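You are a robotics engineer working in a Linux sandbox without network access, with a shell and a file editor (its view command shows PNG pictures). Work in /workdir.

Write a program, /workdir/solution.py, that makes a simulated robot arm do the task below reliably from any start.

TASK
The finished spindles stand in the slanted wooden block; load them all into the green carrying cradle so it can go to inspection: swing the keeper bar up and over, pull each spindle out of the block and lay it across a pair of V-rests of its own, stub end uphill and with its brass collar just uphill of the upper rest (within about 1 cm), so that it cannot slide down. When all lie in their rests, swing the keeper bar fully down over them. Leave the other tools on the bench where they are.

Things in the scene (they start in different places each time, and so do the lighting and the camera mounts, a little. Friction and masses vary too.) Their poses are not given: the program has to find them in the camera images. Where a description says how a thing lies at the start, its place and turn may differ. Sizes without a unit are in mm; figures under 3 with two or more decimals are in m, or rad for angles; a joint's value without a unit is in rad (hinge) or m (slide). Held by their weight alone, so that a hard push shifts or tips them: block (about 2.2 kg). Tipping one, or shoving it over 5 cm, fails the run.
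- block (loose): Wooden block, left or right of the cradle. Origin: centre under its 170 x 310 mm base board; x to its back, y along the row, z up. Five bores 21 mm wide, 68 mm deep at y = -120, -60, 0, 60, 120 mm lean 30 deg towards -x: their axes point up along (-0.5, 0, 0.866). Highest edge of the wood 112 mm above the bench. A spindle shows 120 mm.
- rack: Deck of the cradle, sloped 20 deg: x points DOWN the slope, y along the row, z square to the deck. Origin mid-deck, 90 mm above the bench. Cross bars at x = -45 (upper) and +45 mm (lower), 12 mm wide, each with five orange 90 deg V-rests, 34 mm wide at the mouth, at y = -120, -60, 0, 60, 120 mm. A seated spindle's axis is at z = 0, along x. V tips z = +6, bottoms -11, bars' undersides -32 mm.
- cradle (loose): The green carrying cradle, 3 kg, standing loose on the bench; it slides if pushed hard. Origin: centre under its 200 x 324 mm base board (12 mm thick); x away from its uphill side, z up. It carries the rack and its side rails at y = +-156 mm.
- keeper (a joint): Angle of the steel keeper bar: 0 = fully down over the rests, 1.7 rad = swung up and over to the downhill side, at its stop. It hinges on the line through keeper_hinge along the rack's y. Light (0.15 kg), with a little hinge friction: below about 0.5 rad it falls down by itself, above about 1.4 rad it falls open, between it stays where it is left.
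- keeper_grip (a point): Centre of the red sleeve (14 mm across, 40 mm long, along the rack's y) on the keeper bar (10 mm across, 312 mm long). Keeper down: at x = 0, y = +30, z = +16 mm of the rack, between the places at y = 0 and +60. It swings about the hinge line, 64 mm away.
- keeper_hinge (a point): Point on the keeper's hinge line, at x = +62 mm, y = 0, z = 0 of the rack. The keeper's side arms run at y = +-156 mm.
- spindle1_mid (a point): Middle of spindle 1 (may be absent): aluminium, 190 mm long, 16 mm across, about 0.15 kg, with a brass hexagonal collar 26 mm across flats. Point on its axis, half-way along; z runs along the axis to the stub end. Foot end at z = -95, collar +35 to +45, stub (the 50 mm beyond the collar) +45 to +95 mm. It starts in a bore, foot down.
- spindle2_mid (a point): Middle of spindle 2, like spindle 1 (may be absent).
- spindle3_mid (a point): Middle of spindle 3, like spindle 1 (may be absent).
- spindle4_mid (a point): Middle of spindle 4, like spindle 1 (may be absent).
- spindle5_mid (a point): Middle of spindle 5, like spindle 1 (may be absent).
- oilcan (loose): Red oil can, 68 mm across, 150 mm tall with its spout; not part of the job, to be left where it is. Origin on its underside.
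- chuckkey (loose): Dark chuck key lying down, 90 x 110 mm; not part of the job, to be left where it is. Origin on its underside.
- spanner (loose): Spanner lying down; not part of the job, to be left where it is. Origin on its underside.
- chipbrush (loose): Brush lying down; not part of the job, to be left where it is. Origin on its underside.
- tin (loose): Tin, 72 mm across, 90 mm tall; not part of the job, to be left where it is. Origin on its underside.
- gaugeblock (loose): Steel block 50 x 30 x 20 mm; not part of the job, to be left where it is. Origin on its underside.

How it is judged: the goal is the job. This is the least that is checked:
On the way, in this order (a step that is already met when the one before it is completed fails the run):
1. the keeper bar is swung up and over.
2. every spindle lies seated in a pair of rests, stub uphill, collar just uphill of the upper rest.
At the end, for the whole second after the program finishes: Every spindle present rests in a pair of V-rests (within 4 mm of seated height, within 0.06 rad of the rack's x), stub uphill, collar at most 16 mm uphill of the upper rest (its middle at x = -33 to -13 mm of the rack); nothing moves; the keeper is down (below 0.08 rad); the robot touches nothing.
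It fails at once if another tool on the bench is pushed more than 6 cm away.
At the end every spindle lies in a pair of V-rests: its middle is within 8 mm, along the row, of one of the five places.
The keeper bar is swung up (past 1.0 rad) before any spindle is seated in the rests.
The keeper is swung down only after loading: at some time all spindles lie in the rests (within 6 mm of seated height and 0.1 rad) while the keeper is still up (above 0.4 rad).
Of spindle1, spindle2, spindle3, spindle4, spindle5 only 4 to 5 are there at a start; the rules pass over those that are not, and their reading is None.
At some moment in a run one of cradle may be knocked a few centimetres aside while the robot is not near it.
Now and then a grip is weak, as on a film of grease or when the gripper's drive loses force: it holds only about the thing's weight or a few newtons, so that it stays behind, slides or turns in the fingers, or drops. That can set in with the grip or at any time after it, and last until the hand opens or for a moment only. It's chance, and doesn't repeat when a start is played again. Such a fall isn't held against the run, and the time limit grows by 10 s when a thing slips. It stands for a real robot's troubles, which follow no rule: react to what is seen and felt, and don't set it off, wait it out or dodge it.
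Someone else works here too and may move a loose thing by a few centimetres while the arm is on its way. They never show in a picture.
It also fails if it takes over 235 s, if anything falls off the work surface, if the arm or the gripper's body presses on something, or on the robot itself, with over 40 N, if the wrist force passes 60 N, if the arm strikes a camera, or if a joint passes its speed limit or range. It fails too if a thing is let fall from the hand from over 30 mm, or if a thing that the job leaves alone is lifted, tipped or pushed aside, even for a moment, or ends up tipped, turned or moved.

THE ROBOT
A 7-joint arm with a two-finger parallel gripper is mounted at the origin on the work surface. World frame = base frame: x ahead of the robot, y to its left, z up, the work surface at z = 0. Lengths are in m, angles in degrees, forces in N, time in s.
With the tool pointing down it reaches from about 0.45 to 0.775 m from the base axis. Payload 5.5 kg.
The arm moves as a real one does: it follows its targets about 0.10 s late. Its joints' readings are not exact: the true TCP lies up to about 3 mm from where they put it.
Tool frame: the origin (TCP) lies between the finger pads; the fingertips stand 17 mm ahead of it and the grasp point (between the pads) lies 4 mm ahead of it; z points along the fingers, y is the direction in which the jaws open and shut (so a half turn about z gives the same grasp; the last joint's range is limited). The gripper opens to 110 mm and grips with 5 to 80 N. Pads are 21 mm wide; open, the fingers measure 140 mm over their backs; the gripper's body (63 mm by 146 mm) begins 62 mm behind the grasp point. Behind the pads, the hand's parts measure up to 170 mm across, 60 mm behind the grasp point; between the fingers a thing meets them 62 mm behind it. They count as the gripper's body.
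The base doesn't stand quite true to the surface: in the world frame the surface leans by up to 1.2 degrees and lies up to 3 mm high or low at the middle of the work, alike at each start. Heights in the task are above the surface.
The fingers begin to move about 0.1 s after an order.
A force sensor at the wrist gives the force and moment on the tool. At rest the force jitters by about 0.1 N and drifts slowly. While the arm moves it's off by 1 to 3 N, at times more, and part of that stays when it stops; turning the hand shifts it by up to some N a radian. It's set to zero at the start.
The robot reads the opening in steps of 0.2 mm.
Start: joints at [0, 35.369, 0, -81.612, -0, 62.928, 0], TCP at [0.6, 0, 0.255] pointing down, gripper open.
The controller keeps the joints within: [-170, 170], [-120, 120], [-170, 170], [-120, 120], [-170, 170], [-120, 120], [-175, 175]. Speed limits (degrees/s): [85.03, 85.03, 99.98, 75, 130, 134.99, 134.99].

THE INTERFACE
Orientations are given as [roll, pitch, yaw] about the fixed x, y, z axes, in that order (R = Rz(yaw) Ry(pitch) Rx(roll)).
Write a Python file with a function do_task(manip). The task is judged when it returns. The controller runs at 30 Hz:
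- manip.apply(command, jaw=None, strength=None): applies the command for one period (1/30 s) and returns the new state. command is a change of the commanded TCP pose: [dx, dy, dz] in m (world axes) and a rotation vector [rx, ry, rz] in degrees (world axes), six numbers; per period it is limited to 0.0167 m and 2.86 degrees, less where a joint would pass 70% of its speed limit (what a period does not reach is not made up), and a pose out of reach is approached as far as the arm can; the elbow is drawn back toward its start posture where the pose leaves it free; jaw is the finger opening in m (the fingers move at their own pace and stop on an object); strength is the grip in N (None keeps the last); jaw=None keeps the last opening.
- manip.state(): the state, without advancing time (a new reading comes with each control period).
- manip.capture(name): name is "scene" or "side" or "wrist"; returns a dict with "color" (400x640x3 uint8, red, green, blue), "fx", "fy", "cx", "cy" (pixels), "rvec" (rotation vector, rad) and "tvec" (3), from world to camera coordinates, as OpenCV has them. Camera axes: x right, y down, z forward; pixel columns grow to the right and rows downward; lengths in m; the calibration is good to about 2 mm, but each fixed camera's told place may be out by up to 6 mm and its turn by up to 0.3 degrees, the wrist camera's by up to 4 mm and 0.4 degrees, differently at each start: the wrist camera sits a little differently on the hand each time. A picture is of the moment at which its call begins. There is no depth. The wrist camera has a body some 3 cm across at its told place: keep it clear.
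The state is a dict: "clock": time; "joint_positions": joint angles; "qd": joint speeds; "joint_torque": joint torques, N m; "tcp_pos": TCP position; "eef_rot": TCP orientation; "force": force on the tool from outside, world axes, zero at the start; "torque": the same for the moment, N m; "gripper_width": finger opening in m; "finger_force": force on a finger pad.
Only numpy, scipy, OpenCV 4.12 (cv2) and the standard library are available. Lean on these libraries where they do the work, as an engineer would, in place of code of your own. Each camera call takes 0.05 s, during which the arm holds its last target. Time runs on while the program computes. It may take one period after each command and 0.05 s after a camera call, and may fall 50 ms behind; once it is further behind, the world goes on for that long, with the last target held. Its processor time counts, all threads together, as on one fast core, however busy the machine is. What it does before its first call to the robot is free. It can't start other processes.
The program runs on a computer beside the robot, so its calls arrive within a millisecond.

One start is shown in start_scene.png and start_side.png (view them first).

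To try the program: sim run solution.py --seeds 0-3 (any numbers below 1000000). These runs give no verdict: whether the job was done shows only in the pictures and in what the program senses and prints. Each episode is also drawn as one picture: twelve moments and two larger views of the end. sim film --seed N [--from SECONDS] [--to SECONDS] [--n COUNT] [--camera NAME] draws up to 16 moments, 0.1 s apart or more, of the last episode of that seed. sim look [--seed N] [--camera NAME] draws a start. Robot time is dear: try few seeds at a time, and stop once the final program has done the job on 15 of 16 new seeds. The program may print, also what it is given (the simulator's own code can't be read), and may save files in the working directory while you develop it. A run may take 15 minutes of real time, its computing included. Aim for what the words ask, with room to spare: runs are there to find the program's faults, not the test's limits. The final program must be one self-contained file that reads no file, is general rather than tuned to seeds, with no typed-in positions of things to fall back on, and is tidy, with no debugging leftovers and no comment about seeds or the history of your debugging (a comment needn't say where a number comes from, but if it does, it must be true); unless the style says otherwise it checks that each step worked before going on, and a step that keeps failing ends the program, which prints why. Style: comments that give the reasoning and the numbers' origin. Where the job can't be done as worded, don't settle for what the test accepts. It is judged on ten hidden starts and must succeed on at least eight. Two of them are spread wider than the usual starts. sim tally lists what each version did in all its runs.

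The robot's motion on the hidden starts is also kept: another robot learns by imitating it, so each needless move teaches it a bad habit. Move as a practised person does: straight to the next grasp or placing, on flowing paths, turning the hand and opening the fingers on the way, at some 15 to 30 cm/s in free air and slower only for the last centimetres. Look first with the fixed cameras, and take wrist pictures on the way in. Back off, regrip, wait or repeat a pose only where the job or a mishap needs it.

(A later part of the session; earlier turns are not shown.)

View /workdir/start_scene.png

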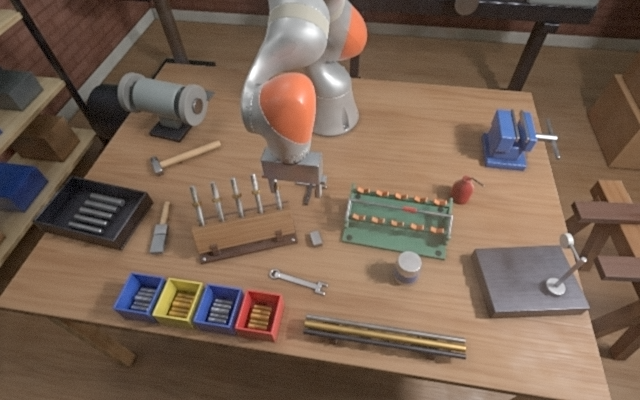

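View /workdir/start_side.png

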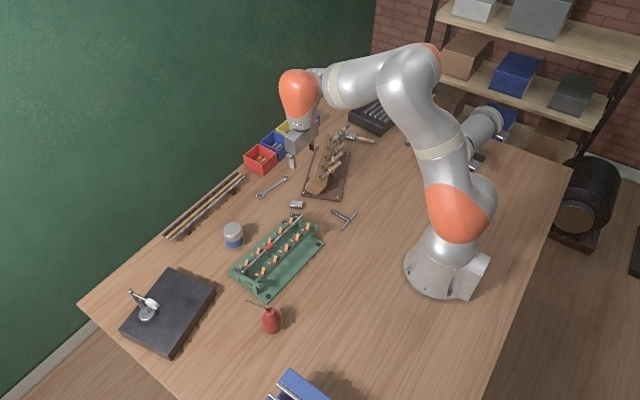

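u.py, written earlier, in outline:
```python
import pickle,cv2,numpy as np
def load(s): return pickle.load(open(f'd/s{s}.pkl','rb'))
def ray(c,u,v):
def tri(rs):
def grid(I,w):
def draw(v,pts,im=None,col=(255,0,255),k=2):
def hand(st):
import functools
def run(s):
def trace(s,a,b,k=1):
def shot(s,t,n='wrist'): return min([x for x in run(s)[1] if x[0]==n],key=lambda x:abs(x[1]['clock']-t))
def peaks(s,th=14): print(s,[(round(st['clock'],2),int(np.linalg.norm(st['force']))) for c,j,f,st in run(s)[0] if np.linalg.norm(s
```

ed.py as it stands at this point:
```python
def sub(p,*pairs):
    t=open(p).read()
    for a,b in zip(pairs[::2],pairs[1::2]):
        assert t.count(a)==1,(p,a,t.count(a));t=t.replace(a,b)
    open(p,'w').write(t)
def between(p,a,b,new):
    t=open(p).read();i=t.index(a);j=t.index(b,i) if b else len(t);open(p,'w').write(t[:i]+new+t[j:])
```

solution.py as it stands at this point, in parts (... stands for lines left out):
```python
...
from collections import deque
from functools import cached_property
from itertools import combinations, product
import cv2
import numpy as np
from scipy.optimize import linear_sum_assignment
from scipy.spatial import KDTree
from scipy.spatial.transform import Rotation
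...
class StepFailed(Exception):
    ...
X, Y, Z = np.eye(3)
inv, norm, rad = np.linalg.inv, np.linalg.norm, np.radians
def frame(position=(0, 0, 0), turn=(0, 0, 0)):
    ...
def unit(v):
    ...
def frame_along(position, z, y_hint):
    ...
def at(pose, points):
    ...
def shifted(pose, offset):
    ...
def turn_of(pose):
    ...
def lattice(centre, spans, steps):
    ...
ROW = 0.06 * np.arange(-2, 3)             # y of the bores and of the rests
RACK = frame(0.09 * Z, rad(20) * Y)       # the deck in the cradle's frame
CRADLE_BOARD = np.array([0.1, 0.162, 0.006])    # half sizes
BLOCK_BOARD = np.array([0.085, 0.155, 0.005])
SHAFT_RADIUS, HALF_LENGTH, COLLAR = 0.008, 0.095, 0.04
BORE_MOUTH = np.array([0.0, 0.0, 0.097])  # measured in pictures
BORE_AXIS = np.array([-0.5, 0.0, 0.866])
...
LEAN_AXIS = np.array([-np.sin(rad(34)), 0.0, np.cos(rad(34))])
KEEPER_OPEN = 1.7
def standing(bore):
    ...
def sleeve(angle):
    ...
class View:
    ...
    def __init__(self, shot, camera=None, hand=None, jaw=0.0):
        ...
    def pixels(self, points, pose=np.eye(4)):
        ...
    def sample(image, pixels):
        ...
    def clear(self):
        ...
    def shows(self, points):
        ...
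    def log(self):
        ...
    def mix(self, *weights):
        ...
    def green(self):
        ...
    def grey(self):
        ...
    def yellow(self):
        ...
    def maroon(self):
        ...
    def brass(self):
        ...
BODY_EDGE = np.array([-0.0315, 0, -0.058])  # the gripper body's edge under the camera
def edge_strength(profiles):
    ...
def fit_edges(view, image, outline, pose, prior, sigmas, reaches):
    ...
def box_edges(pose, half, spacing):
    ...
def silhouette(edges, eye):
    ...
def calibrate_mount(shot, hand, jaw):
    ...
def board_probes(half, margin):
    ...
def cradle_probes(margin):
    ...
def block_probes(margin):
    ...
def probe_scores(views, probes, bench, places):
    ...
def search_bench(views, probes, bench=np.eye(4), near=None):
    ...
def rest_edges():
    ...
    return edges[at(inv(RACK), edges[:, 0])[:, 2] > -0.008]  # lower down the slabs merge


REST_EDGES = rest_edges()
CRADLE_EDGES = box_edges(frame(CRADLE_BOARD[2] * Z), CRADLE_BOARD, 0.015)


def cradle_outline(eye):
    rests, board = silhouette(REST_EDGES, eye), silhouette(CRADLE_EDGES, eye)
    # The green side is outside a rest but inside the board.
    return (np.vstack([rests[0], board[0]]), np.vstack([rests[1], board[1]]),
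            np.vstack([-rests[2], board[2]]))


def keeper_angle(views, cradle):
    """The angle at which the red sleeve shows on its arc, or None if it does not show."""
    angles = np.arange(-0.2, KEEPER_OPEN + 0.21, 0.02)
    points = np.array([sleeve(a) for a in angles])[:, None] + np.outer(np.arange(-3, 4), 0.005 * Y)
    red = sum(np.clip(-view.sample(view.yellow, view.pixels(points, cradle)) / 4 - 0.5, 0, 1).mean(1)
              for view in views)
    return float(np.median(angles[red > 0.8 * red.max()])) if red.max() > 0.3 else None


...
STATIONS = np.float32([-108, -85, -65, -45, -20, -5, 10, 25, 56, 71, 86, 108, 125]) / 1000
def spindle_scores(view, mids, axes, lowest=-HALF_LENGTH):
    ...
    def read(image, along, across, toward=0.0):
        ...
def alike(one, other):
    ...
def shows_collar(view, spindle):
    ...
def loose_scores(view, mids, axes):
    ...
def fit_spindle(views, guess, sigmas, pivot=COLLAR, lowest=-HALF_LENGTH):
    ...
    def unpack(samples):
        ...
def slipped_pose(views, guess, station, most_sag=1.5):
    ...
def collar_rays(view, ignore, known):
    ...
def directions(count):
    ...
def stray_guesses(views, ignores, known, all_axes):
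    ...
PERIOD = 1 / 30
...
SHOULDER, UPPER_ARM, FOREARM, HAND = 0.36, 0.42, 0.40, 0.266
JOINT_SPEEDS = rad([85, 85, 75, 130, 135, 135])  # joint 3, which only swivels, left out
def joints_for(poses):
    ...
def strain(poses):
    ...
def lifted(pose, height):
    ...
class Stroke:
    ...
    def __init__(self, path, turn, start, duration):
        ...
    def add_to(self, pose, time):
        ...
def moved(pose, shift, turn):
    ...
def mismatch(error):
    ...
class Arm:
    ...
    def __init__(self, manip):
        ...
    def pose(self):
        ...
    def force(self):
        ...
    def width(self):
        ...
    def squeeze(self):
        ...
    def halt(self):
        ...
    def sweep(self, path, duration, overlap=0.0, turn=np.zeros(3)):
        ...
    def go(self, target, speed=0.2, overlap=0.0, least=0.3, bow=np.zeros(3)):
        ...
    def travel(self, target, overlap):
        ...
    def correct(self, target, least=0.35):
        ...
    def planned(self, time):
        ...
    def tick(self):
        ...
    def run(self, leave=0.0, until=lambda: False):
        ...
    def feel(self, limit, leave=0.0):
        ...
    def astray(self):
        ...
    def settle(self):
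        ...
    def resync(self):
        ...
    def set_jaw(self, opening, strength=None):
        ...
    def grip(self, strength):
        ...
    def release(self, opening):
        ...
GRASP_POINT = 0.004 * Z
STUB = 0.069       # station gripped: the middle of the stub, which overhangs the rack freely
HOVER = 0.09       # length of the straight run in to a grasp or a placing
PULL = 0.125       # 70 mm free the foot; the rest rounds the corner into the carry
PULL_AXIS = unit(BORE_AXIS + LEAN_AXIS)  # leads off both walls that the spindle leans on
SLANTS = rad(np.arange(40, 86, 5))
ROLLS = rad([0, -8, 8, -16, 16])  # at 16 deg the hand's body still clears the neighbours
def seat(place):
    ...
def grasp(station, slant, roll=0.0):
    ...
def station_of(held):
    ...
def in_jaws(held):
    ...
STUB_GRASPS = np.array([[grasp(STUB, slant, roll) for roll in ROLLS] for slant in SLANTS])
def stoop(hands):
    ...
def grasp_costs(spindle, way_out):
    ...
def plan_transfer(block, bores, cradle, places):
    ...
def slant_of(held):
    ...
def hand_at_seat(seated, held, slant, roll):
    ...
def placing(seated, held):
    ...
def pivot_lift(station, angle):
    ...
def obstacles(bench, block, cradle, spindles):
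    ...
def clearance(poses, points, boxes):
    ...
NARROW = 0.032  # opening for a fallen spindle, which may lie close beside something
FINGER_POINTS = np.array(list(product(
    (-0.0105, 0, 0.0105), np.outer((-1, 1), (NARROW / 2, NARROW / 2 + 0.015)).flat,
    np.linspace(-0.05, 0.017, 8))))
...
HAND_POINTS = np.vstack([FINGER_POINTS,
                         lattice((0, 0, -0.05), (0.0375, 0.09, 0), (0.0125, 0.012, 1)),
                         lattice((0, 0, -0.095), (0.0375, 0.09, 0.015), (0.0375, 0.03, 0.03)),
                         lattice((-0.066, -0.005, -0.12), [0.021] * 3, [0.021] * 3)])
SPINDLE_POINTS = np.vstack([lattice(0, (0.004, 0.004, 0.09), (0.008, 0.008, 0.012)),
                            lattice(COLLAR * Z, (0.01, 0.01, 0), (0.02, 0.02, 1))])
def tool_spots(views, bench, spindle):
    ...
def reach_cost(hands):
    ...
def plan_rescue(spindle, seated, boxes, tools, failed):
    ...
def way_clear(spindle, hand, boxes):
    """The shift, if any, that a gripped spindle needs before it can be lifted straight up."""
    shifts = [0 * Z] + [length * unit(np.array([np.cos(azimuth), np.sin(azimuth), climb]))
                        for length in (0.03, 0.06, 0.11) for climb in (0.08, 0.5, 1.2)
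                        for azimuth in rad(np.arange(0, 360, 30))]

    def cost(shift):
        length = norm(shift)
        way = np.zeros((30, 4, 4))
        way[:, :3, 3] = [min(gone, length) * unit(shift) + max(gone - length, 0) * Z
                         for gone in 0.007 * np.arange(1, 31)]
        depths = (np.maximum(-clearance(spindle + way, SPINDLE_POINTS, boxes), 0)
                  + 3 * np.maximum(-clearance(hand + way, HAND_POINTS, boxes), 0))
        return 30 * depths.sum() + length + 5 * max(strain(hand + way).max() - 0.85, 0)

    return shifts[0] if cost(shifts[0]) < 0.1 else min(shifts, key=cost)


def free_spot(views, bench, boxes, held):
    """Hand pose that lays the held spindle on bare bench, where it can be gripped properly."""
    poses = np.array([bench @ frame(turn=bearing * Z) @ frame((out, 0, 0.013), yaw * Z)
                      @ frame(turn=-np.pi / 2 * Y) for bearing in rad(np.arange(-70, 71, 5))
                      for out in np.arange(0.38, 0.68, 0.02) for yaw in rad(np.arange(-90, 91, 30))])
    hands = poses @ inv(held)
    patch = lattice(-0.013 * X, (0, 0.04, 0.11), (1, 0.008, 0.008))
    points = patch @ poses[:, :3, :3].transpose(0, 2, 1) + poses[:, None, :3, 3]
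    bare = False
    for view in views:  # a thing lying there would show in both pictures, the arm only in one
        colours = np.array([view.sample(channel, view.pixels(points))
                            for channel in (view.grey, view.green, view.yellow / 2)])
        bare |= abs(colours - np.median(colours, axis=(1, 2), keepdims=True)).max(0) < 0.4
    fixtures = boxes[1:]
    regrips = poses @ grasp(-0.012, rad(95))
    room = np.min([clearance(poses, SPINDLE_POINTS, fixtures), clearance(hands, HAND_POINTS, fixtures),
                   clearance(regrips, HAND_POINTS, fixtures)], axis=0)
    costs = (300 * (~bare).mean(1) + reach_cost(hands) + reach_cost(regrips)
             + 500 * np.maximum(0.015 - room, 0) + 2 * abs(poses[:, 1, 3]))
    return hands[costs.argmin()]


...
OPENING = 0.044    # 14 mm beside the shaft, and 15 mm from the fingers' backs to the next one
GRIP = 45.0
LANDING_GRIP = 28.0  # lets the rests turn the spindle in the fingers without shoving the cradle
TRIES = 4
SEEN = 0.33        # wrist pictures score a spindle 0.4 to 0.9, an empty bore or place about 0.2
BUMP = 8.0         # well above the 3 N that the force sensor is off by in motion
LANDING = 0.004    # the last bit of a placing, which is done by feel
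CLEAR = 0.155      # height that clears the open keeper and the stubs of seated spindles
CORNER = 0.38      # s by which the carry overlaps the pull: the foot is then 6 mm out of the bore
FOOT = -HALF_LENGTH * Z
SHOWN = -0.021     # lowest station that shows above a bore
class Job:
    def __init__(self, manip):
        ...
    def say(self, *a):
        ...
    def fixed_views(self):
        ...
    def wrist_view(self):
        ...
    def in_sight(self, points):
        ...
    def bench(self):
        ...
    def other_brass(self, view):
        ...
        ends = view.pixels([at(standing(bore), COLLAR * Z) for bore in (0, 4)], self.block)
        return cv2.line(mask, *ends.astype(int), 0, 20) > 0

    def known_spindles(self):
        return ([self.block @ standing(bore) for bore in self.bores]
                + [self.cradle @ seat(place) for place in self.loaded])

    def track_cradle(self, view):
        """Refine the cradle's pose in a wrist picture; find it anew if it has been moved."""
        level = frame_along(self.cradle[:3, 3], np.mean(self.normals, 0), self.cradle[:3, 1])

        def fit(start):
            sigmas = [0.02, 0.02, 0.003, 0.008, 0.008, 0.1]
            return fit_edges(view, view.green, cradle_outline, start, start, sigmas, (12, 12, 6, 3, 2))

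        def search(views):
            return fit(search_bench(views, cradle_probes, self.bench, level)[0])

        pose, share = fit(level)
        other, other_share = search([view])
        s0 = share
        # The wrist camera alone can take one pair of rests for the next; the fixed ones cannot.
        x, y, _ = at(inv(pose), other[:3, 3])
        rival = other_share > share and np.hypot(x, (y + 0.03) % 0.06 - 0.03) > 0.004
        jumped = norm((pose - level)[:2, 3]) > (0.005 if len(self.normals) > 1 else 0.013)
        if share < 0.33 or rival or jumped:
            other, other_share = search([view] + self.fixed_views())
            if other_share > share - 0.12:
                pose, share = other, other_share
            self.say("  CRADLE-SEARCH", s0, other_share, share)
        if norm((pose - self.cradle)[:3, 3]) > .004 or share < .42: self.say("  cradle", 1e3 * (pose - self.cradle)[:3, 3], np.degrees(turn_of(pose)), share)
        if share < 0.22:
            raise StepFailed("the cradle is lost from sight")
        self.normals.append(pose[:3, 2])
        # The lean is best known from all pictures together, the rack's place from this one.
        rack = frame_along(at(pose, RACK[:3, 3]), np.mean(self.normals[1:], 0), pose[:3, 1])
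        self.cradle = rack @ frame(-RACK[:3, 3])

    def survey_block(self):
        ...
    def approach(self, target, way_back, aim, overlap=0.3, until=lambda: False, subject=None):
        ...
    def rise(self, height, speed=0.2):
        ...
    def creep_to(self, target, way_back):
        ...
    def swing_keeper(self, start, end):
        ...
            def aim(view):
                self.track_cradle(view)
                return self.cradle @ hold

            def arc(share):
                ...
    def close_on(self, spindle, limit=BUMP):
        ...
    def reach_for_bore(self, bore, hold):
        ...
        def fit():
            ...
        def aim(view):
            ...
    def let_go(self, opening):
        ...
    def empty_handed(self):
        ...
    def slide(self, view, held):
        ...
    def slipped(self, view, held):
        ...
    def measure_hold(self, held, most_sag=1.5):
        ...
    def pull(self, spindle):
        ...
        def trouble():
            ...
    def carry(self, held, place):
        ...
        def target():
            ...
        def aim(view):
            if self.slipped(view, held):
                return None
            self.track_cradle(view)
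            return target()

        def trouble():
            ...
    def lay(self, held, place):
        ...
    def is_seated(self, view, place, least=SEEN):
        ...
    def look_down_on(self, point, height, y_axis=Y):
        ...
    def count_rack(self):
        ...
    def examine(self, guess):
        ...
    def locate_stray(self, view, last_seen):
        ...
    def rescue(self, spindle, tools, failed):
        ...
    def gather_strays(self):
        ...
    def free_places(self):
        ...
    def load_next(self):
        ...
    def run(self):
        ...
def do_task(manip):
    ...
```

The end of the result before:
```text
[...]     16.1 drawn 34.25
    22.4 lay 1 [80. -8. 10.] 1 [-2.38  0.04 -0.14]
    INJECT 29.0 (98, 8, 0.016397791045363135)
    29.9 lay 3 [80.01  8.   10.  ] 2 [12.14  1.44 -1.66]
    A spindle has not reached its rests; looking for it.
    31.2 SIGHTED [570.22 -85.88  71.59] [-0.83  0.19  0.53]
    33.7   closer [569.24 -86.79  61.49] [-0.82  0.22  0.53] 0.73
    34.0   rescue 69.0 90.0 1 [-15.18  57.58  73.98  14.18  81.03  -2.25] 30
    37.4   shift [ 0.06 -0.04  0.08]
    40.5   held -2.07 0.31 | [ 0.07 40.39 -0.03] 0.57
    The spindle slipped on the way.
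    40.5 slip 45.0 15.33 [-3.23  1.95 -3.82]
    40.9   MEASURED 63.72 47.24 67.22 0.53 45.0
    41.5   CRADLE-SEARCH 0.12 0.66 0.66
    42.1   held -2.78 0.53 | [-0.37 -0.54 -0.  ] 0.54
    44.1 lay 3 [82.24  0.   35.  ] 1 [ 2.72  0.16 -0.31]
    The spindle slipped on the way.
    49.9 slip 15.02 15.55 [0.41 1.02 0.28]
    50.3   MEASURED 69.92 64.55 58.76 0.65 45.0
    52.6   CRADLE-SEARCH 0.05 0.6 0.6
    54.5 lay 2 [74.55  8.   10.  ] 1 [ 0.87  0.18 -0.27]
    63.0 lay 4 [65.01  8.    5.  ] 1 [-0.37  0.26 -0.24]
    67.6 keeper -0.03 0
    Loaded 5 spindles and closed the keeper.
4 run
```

```bash
cd /workdir; python3 -c "
from u import *
show([(10,42.5),(10,39.5,'scene'),(11,40.5),(11,85.8),(11,88.9),(11,89.6)]);peaks(10,12);peaks(12,12);trace(10,63.3,64.6,3)"; grep -A60 'seed 11:' run.log | grep -i '  cradle'
```

View /workdir/m.png

```text
10 [(87.89, 17), (87.92, 29), (87.96, 16)]
12 [(3.27, 14), (3.31, 12), (3.34, 13), (3.38, 14), (3.41, 17), (34.47, 16), (34.5, 22), (34.53, 13)]
63.35 [ 0.6846 -0.1137  0.0602] [-0.3 -0.4  0. ] [-0.07  0.03  0.01] w 32.0 ff 0.0 0.032
63.45 [ 0.6846 -0.1134  0.0542] [ 0.4  0.2 -0.7] [-0.08  0.02  0.02] w 32.0 ff 0.0 0.032
63.55 [ 0.6847 -0.1133  0.0513] [0.3 0.3 0.1] [-0.08  0.01  0.01] w 32.0 ff 0.0 0.032
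63.65 [ 0.6848 -0.1133  0.0501] [0.5 0.3 0.3] [-0.09  0.01  0.02] w 32.0 ff 0.0 0.032
63.75 [ 0.6848 -0.1132  0.0487] [0.2 0.3 0.6] [-0.07  0.06  0.02] w 32.0 ff 0.0 0.032
63.85 [ 0.6849 -0.1131  0.0469] [0.4 0.2 0.6] [-0.07  0.02  0.01] w 32.0 ff 0.0 0.032
63.95 [ 0.6849 -0.1131  0.0447] [ 0.4 -0.1  0.2] [-0.08  0.03 -0.  ] w 32.0 ff 0.0 0.032
64.05 [ 0.6849 -0.1129  0.0422] [ 0.3 -0.1  0.2] [-0.06  0.02  0.02] w 32.0 ff 0.0 0.032
64.15 [ 0.685  -0.1128  0.0396] [0.7 0.  0.5] [-0.07  0.04  0.  ] w 32.0 ff 0.0 0.032
64.25 [ 0.685  -0.1127  0.037 ] [0.3 0.1 0.2] [-0.06  0.03  0.01] w 32.0 ff 0.0 0.032
64.35 [ 0.685  -0.1126  0.0344] [0.1 0.1 0.2] [-0.08  0.03  0.01] w 32.0 ff 0.0 0.032
64.45 [ 0.6851 -0.1126  0.0321] [0.4 0.4 0.2] [-0.06  0.02 -0.  ] w 32.0 ff 0.0 0.032
64.55 [ 0.6851 -0.1124  0.03  ] [ 0.3 -0.1  0.4] [-0.1   0.01  0.01] w 32.0 ff 0.0 0.032
    1.8   cradle [-0.44  5.5  -1.04] [-0.01 -0.51 13.3 ] 0.49
    10.3   cradle [1.91 2.16 3.47] [-0.63 -0.63 14.  ] 0.48
    37.2   CRADLE-SEARCH 0.36 0.53 0.53
    37.2   cradle [-10.71  22.86  -1.56] [-0.72 -0.62 13.51] 0.53
    69.2   cradle [-1.43  0.66 -4.67] [-0.25 -0.85 13.55] 0.34
```

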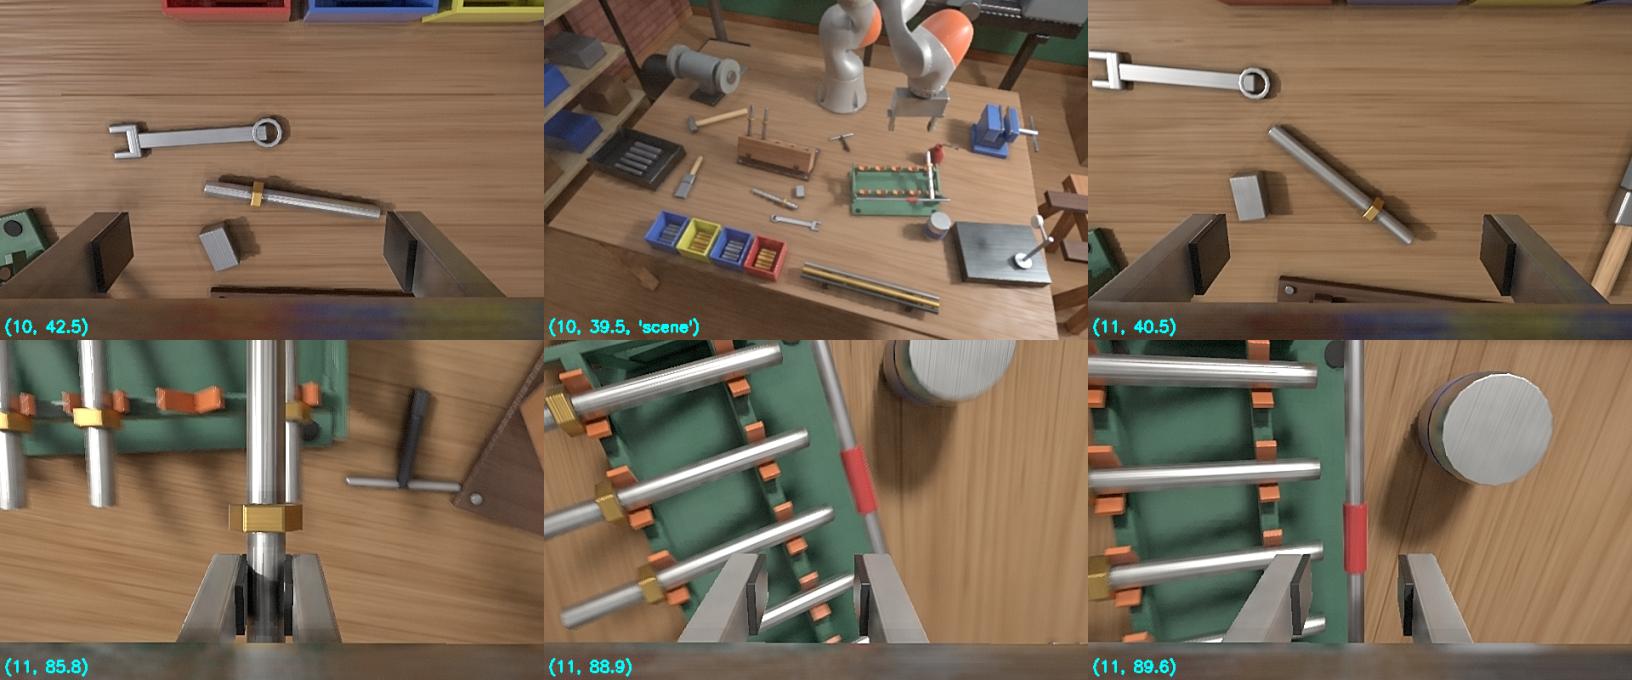

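```bash
cd /workdir; python3 - <<'E'
from ed import *
D='src/d_spindle.py';J='src/g_job.py';P='src/f_plan.py';C='src/c_fix.py'
between(C,'def cradle_outline','def keeper_angle','''def cradle_outline(eye, spindles):
    """Outline of rests and base board, less what spindles (poses in the cradle) hide."""
    rests, board = silhouette(REST_EDGES, eye), silhouette(CRADLE_EDGES, eye)
    points, tangents = np.vstack([rests[0], board[0]]), np.vstack([rests[1], board[1]])
    outward = np.vstack([-rests[2], board[2]])  # the green is outside a rest but inside the board
    shown = np.ones(len(points), bool)
    for pose in spindles:
        across = unit(np.cross(points - eye, pose[:3, 2]))
        shown &= abs(across @ (pose[:3, 3] - eye)) > SHAFT_RADIUS + 0.002
    return points[shown], tangents[shown], outward[shown]


''')
sub(J,'def track_cradle(self, view):','def track_cradle(self, view, held=None):','''
        def fit(start):
            sigmas = [0.02, 0.02, 0.003, 0.008, 0.008, 0.1]
            return fit_edges(view, view.green, cradle_outline, start, start, sigmas, (12, 12, 6, 3, 2))''','''        spindles = [seat(place) for place in self.loaded]
        if held is not None:
            spindles.append(inv(level) @ view.hand @ held)

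        def fit(start):
            return fit_edges(view, view.green, lambda eye: cradle_outline(eye, spindles), start,
                             start, [0.02, 0.02, 0.002, 0.006, 0.006, 0.1], (12, 12, 6, 3, 2))''','''            self.track_cradle(view)
            return target()''','''            self.track_cradle(view, held)
            return target()''')
between(P,'    shifts = [0 * Z] +','def free_spot','''    headings = [unit(np.array([np.cos(azimuth), np.sin(azimuth), climb]))
                for climb in (0.08, 0.6) for azimuth in rad(np.arange(0, 360, 30))]
    headings += [unit(side * spindle[:3, 2] + 0.1 * Z) for side in (-1, 1)]
    shifts = [0 * Z] + [length * heading for length in (0.03, 0.06, 0.11) for heading in headings]

    def cost(shift):
        length = norm(shift)
        way = np.zeros((36, 4, 4))
        way[:, :3, 3] = [min(gone, length) * unit(shift) + max(gone - length, 0) * Z
                         for gone in 0.006 * np.arange(len(way))]
        # The boxes are rough, so only going deeper into one than at the start counts.
        depths = np.maximum([-clearance(spindle + way, SPINDLE_POINTS, [box]) for box in boxes]
                            + [-clearance(hand + way, HAND_POINTS, boxes)], 0)
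        blocked = (depths > depths[:, :1] + 0.002).sum()
        return 0.1 * blocked + length + 2 * max(strain(hand + way).max() - 0.85, 0)

    return shifts[0] if cost(shifts[0]) < 0.15 else min(shifts, key=cost)


''')
E
cat src/*.py > solution.py; python3 -c "
from u import *
trace(12,2.6,4.3,2)
for s in range(1,15):
    L=run(s)[0];f=[(st['clock']>20,np.linalg.norm(st['force'])) for c,j,_,st in L if j==.016];print(s,[round(max([b for a,b in f if a==k]+[0]),1) for k in(0,1)],end=' ')"
```

```text
2.61 [ 0.4927 -0.1282  0.1108] [-0.6  0.3 -1.2] [ 0.02 -0.01 -0.02] w 38.1 ff 0.0 0.038
2.67 [ 0.4927 -0.1283  0.1055] [ 0.2  0.1 -1.4] [-0.01  0.01  0.  ] w 38.1 ff 0.0 0.016
2.74 [ 0.4927 -0.1283  0.1027] [-0.3  0.1 -1.2] [-0.01  0.01 -0.01] w 33.3 ff 0.0 0.016
2.81 [ 0.4927 -0.1283  0.1018] [-0.2  0.2 -0.3] [-0.   -0.01  0.  ] w 20.6 ff 0.0 0.016
2.88 [ 0.4927 -0.1283  0.1016] [-0.2  0.1  0.1] [ 0.    0.01 -0.01] w 17.1 ff 0.0 0.016
2.94 [ 0.493  -0.1283  0.1018] [ 1.4 -0.2 -1.7] [-0.04 -0.22  0.01] w 16.2 ff 0.7 0.016
3.01 [ 0.4935 -0.1284  0.1028] [-0.4 -0.2 -0.9] [ 0.02  0.07 -0.  ] w 16.0 ff 0.0 0.016
3.08 [ 0.4949 -0.1286  0.105 ] [-0.6 -0.  -0.3] [-0.01  0.03 -0.  ] w 16.0 ff 0.0 0.016
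3.14 [ 0.4969 -0.1289  0.1082] [-4.   0.1 -0.4] [ 0.09  0.64 -0.02] w 16.0 ff 1.6 0.016
3.21 [ 0.4999 -0.1294  0.1122] [-8.2  1.1  2.7] [ 0.23  1.35 -0.  ] w 16.0 ff 3.5 0.016
3.27 [ 0.5038 -0.1299  0.1168] [-12.6   1.8   7.4] [ 0.38  2.22 -0.01] w 16.2 ff 5.7 0.016
3.34 [ 0.509  -0.1308  0.1218] [-10.6   1.5   8.3] [ 0.29  1.95 -0.03] w 16.2 ff 5.1 0.016
3.41 [ 0.5153 -0.1317  0.1265] [-11.6   1.8  12.5] [ 0.29  2.21 -0.03] w 16.2 ff 5.6 0.016
3.48 [ 0.5226 -0.1328  0.1308] [-4.7  0.6  4.3] [0.09 0.82 0.01] w 16.0 ff 2.1 0.016
3.54 [ 0.5306 -0.1339  0.1338] [-3.2  0.4  3.2] [ 0.05  0.51 -0.02] w 16.0 ff 1.3 0.016
3.61 [ 0.5387 -0.1351  0.1354] [-2.   0.3  2.1] [ 0.03  0.35 -0.02] w 16.0 ff 0.9 0.016
3.67 [ 0.5468 -0.1363  0.1357] [-1.  -0.1  1.9] [ 0.04  0.23 -0.01] w 16.0 ff 0.6 0.016
3.74 [ 0.5545 -0.1374  0.1351] [-1.1 -0.4  1.2] [ 0.04  0.15 -0.01] w 16.0 ff 0.5 0.016
3.81 [ 0.5616 -0.1384  0.1336] [-0.9 -0.4  0.6] [ 0.01  0.09 -0.03] w 16.0 ff 0.3 0.016
3.88 [ 0.5678 -0.1393  0.1317] [0.  0.2 0.2] [-0.01  0.04  0.  ] w 16.0 ff 0.2 0.016
3.94 [ 0.573  -0.1401  0.1295] [-0.2  0.4  0.3] [ 0.01 -0.01 -0.02] w 16.0 ff 0.1 0.016
4.01 [ 0.5771 -0.1407  0.1272] [0.5 0.2 0.3] [-0.01 -0.02 -0.  ] w 16.0 ff 0.1 0.016
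4.08 [ 0.5801 -0.1411  0.1254] [0.1 0.3 0.1] [-0.02 -0.04  0.01] w 16.0 ff 0.0 0.016
4.14 [ 0.582  -0.1414  0.1241] [ 0.2  0.2 -0.4] [ 0.   -0.05 -0.  ] w 16.0 ff 0.0 0.016
4.21 [ 0.5829 -0.1415  0.1234] [ 0.1  0.1 -0.7] [ 0.   -0.09 -0.  ] w 16.0 ff 0.4 0.038
4.28 [ 0.5831 -0.1415  0.1233] [-0.   0.  -0.1] [-0.01  0.01  0.02] w 20.8 ff 0.0 0.038
1 [np.float64(7.2), np.float64(2.5)] 2 [np.float64(4.4), np.float64(10.4)] 3 [np.float64(3.7), np.float64(5.8)] 4 [np.float64(3.6), np.float64(6.1)] 5 [np.float64(5.2), np.float64(5.2)] 6 [np.float64(3.9), np.float64(4.7)] 7 [np.float64(5.8), np.float64(2.9)] 8 [np.float64(6.2), np.float64(7.8)] 9 [np.float64(9.0), np.float64(3.0)] 10 [np.float64(4.8), np.float64(6.1)] 11 [np.float64(10.2), np.float64(7.7)] 12 [np.float64(17.2), np.float64(9.5)] 13 [np.float64(4.2), np.float64(5.8)] 14 [np.float64(4.2), np.float64(2.6)]
```

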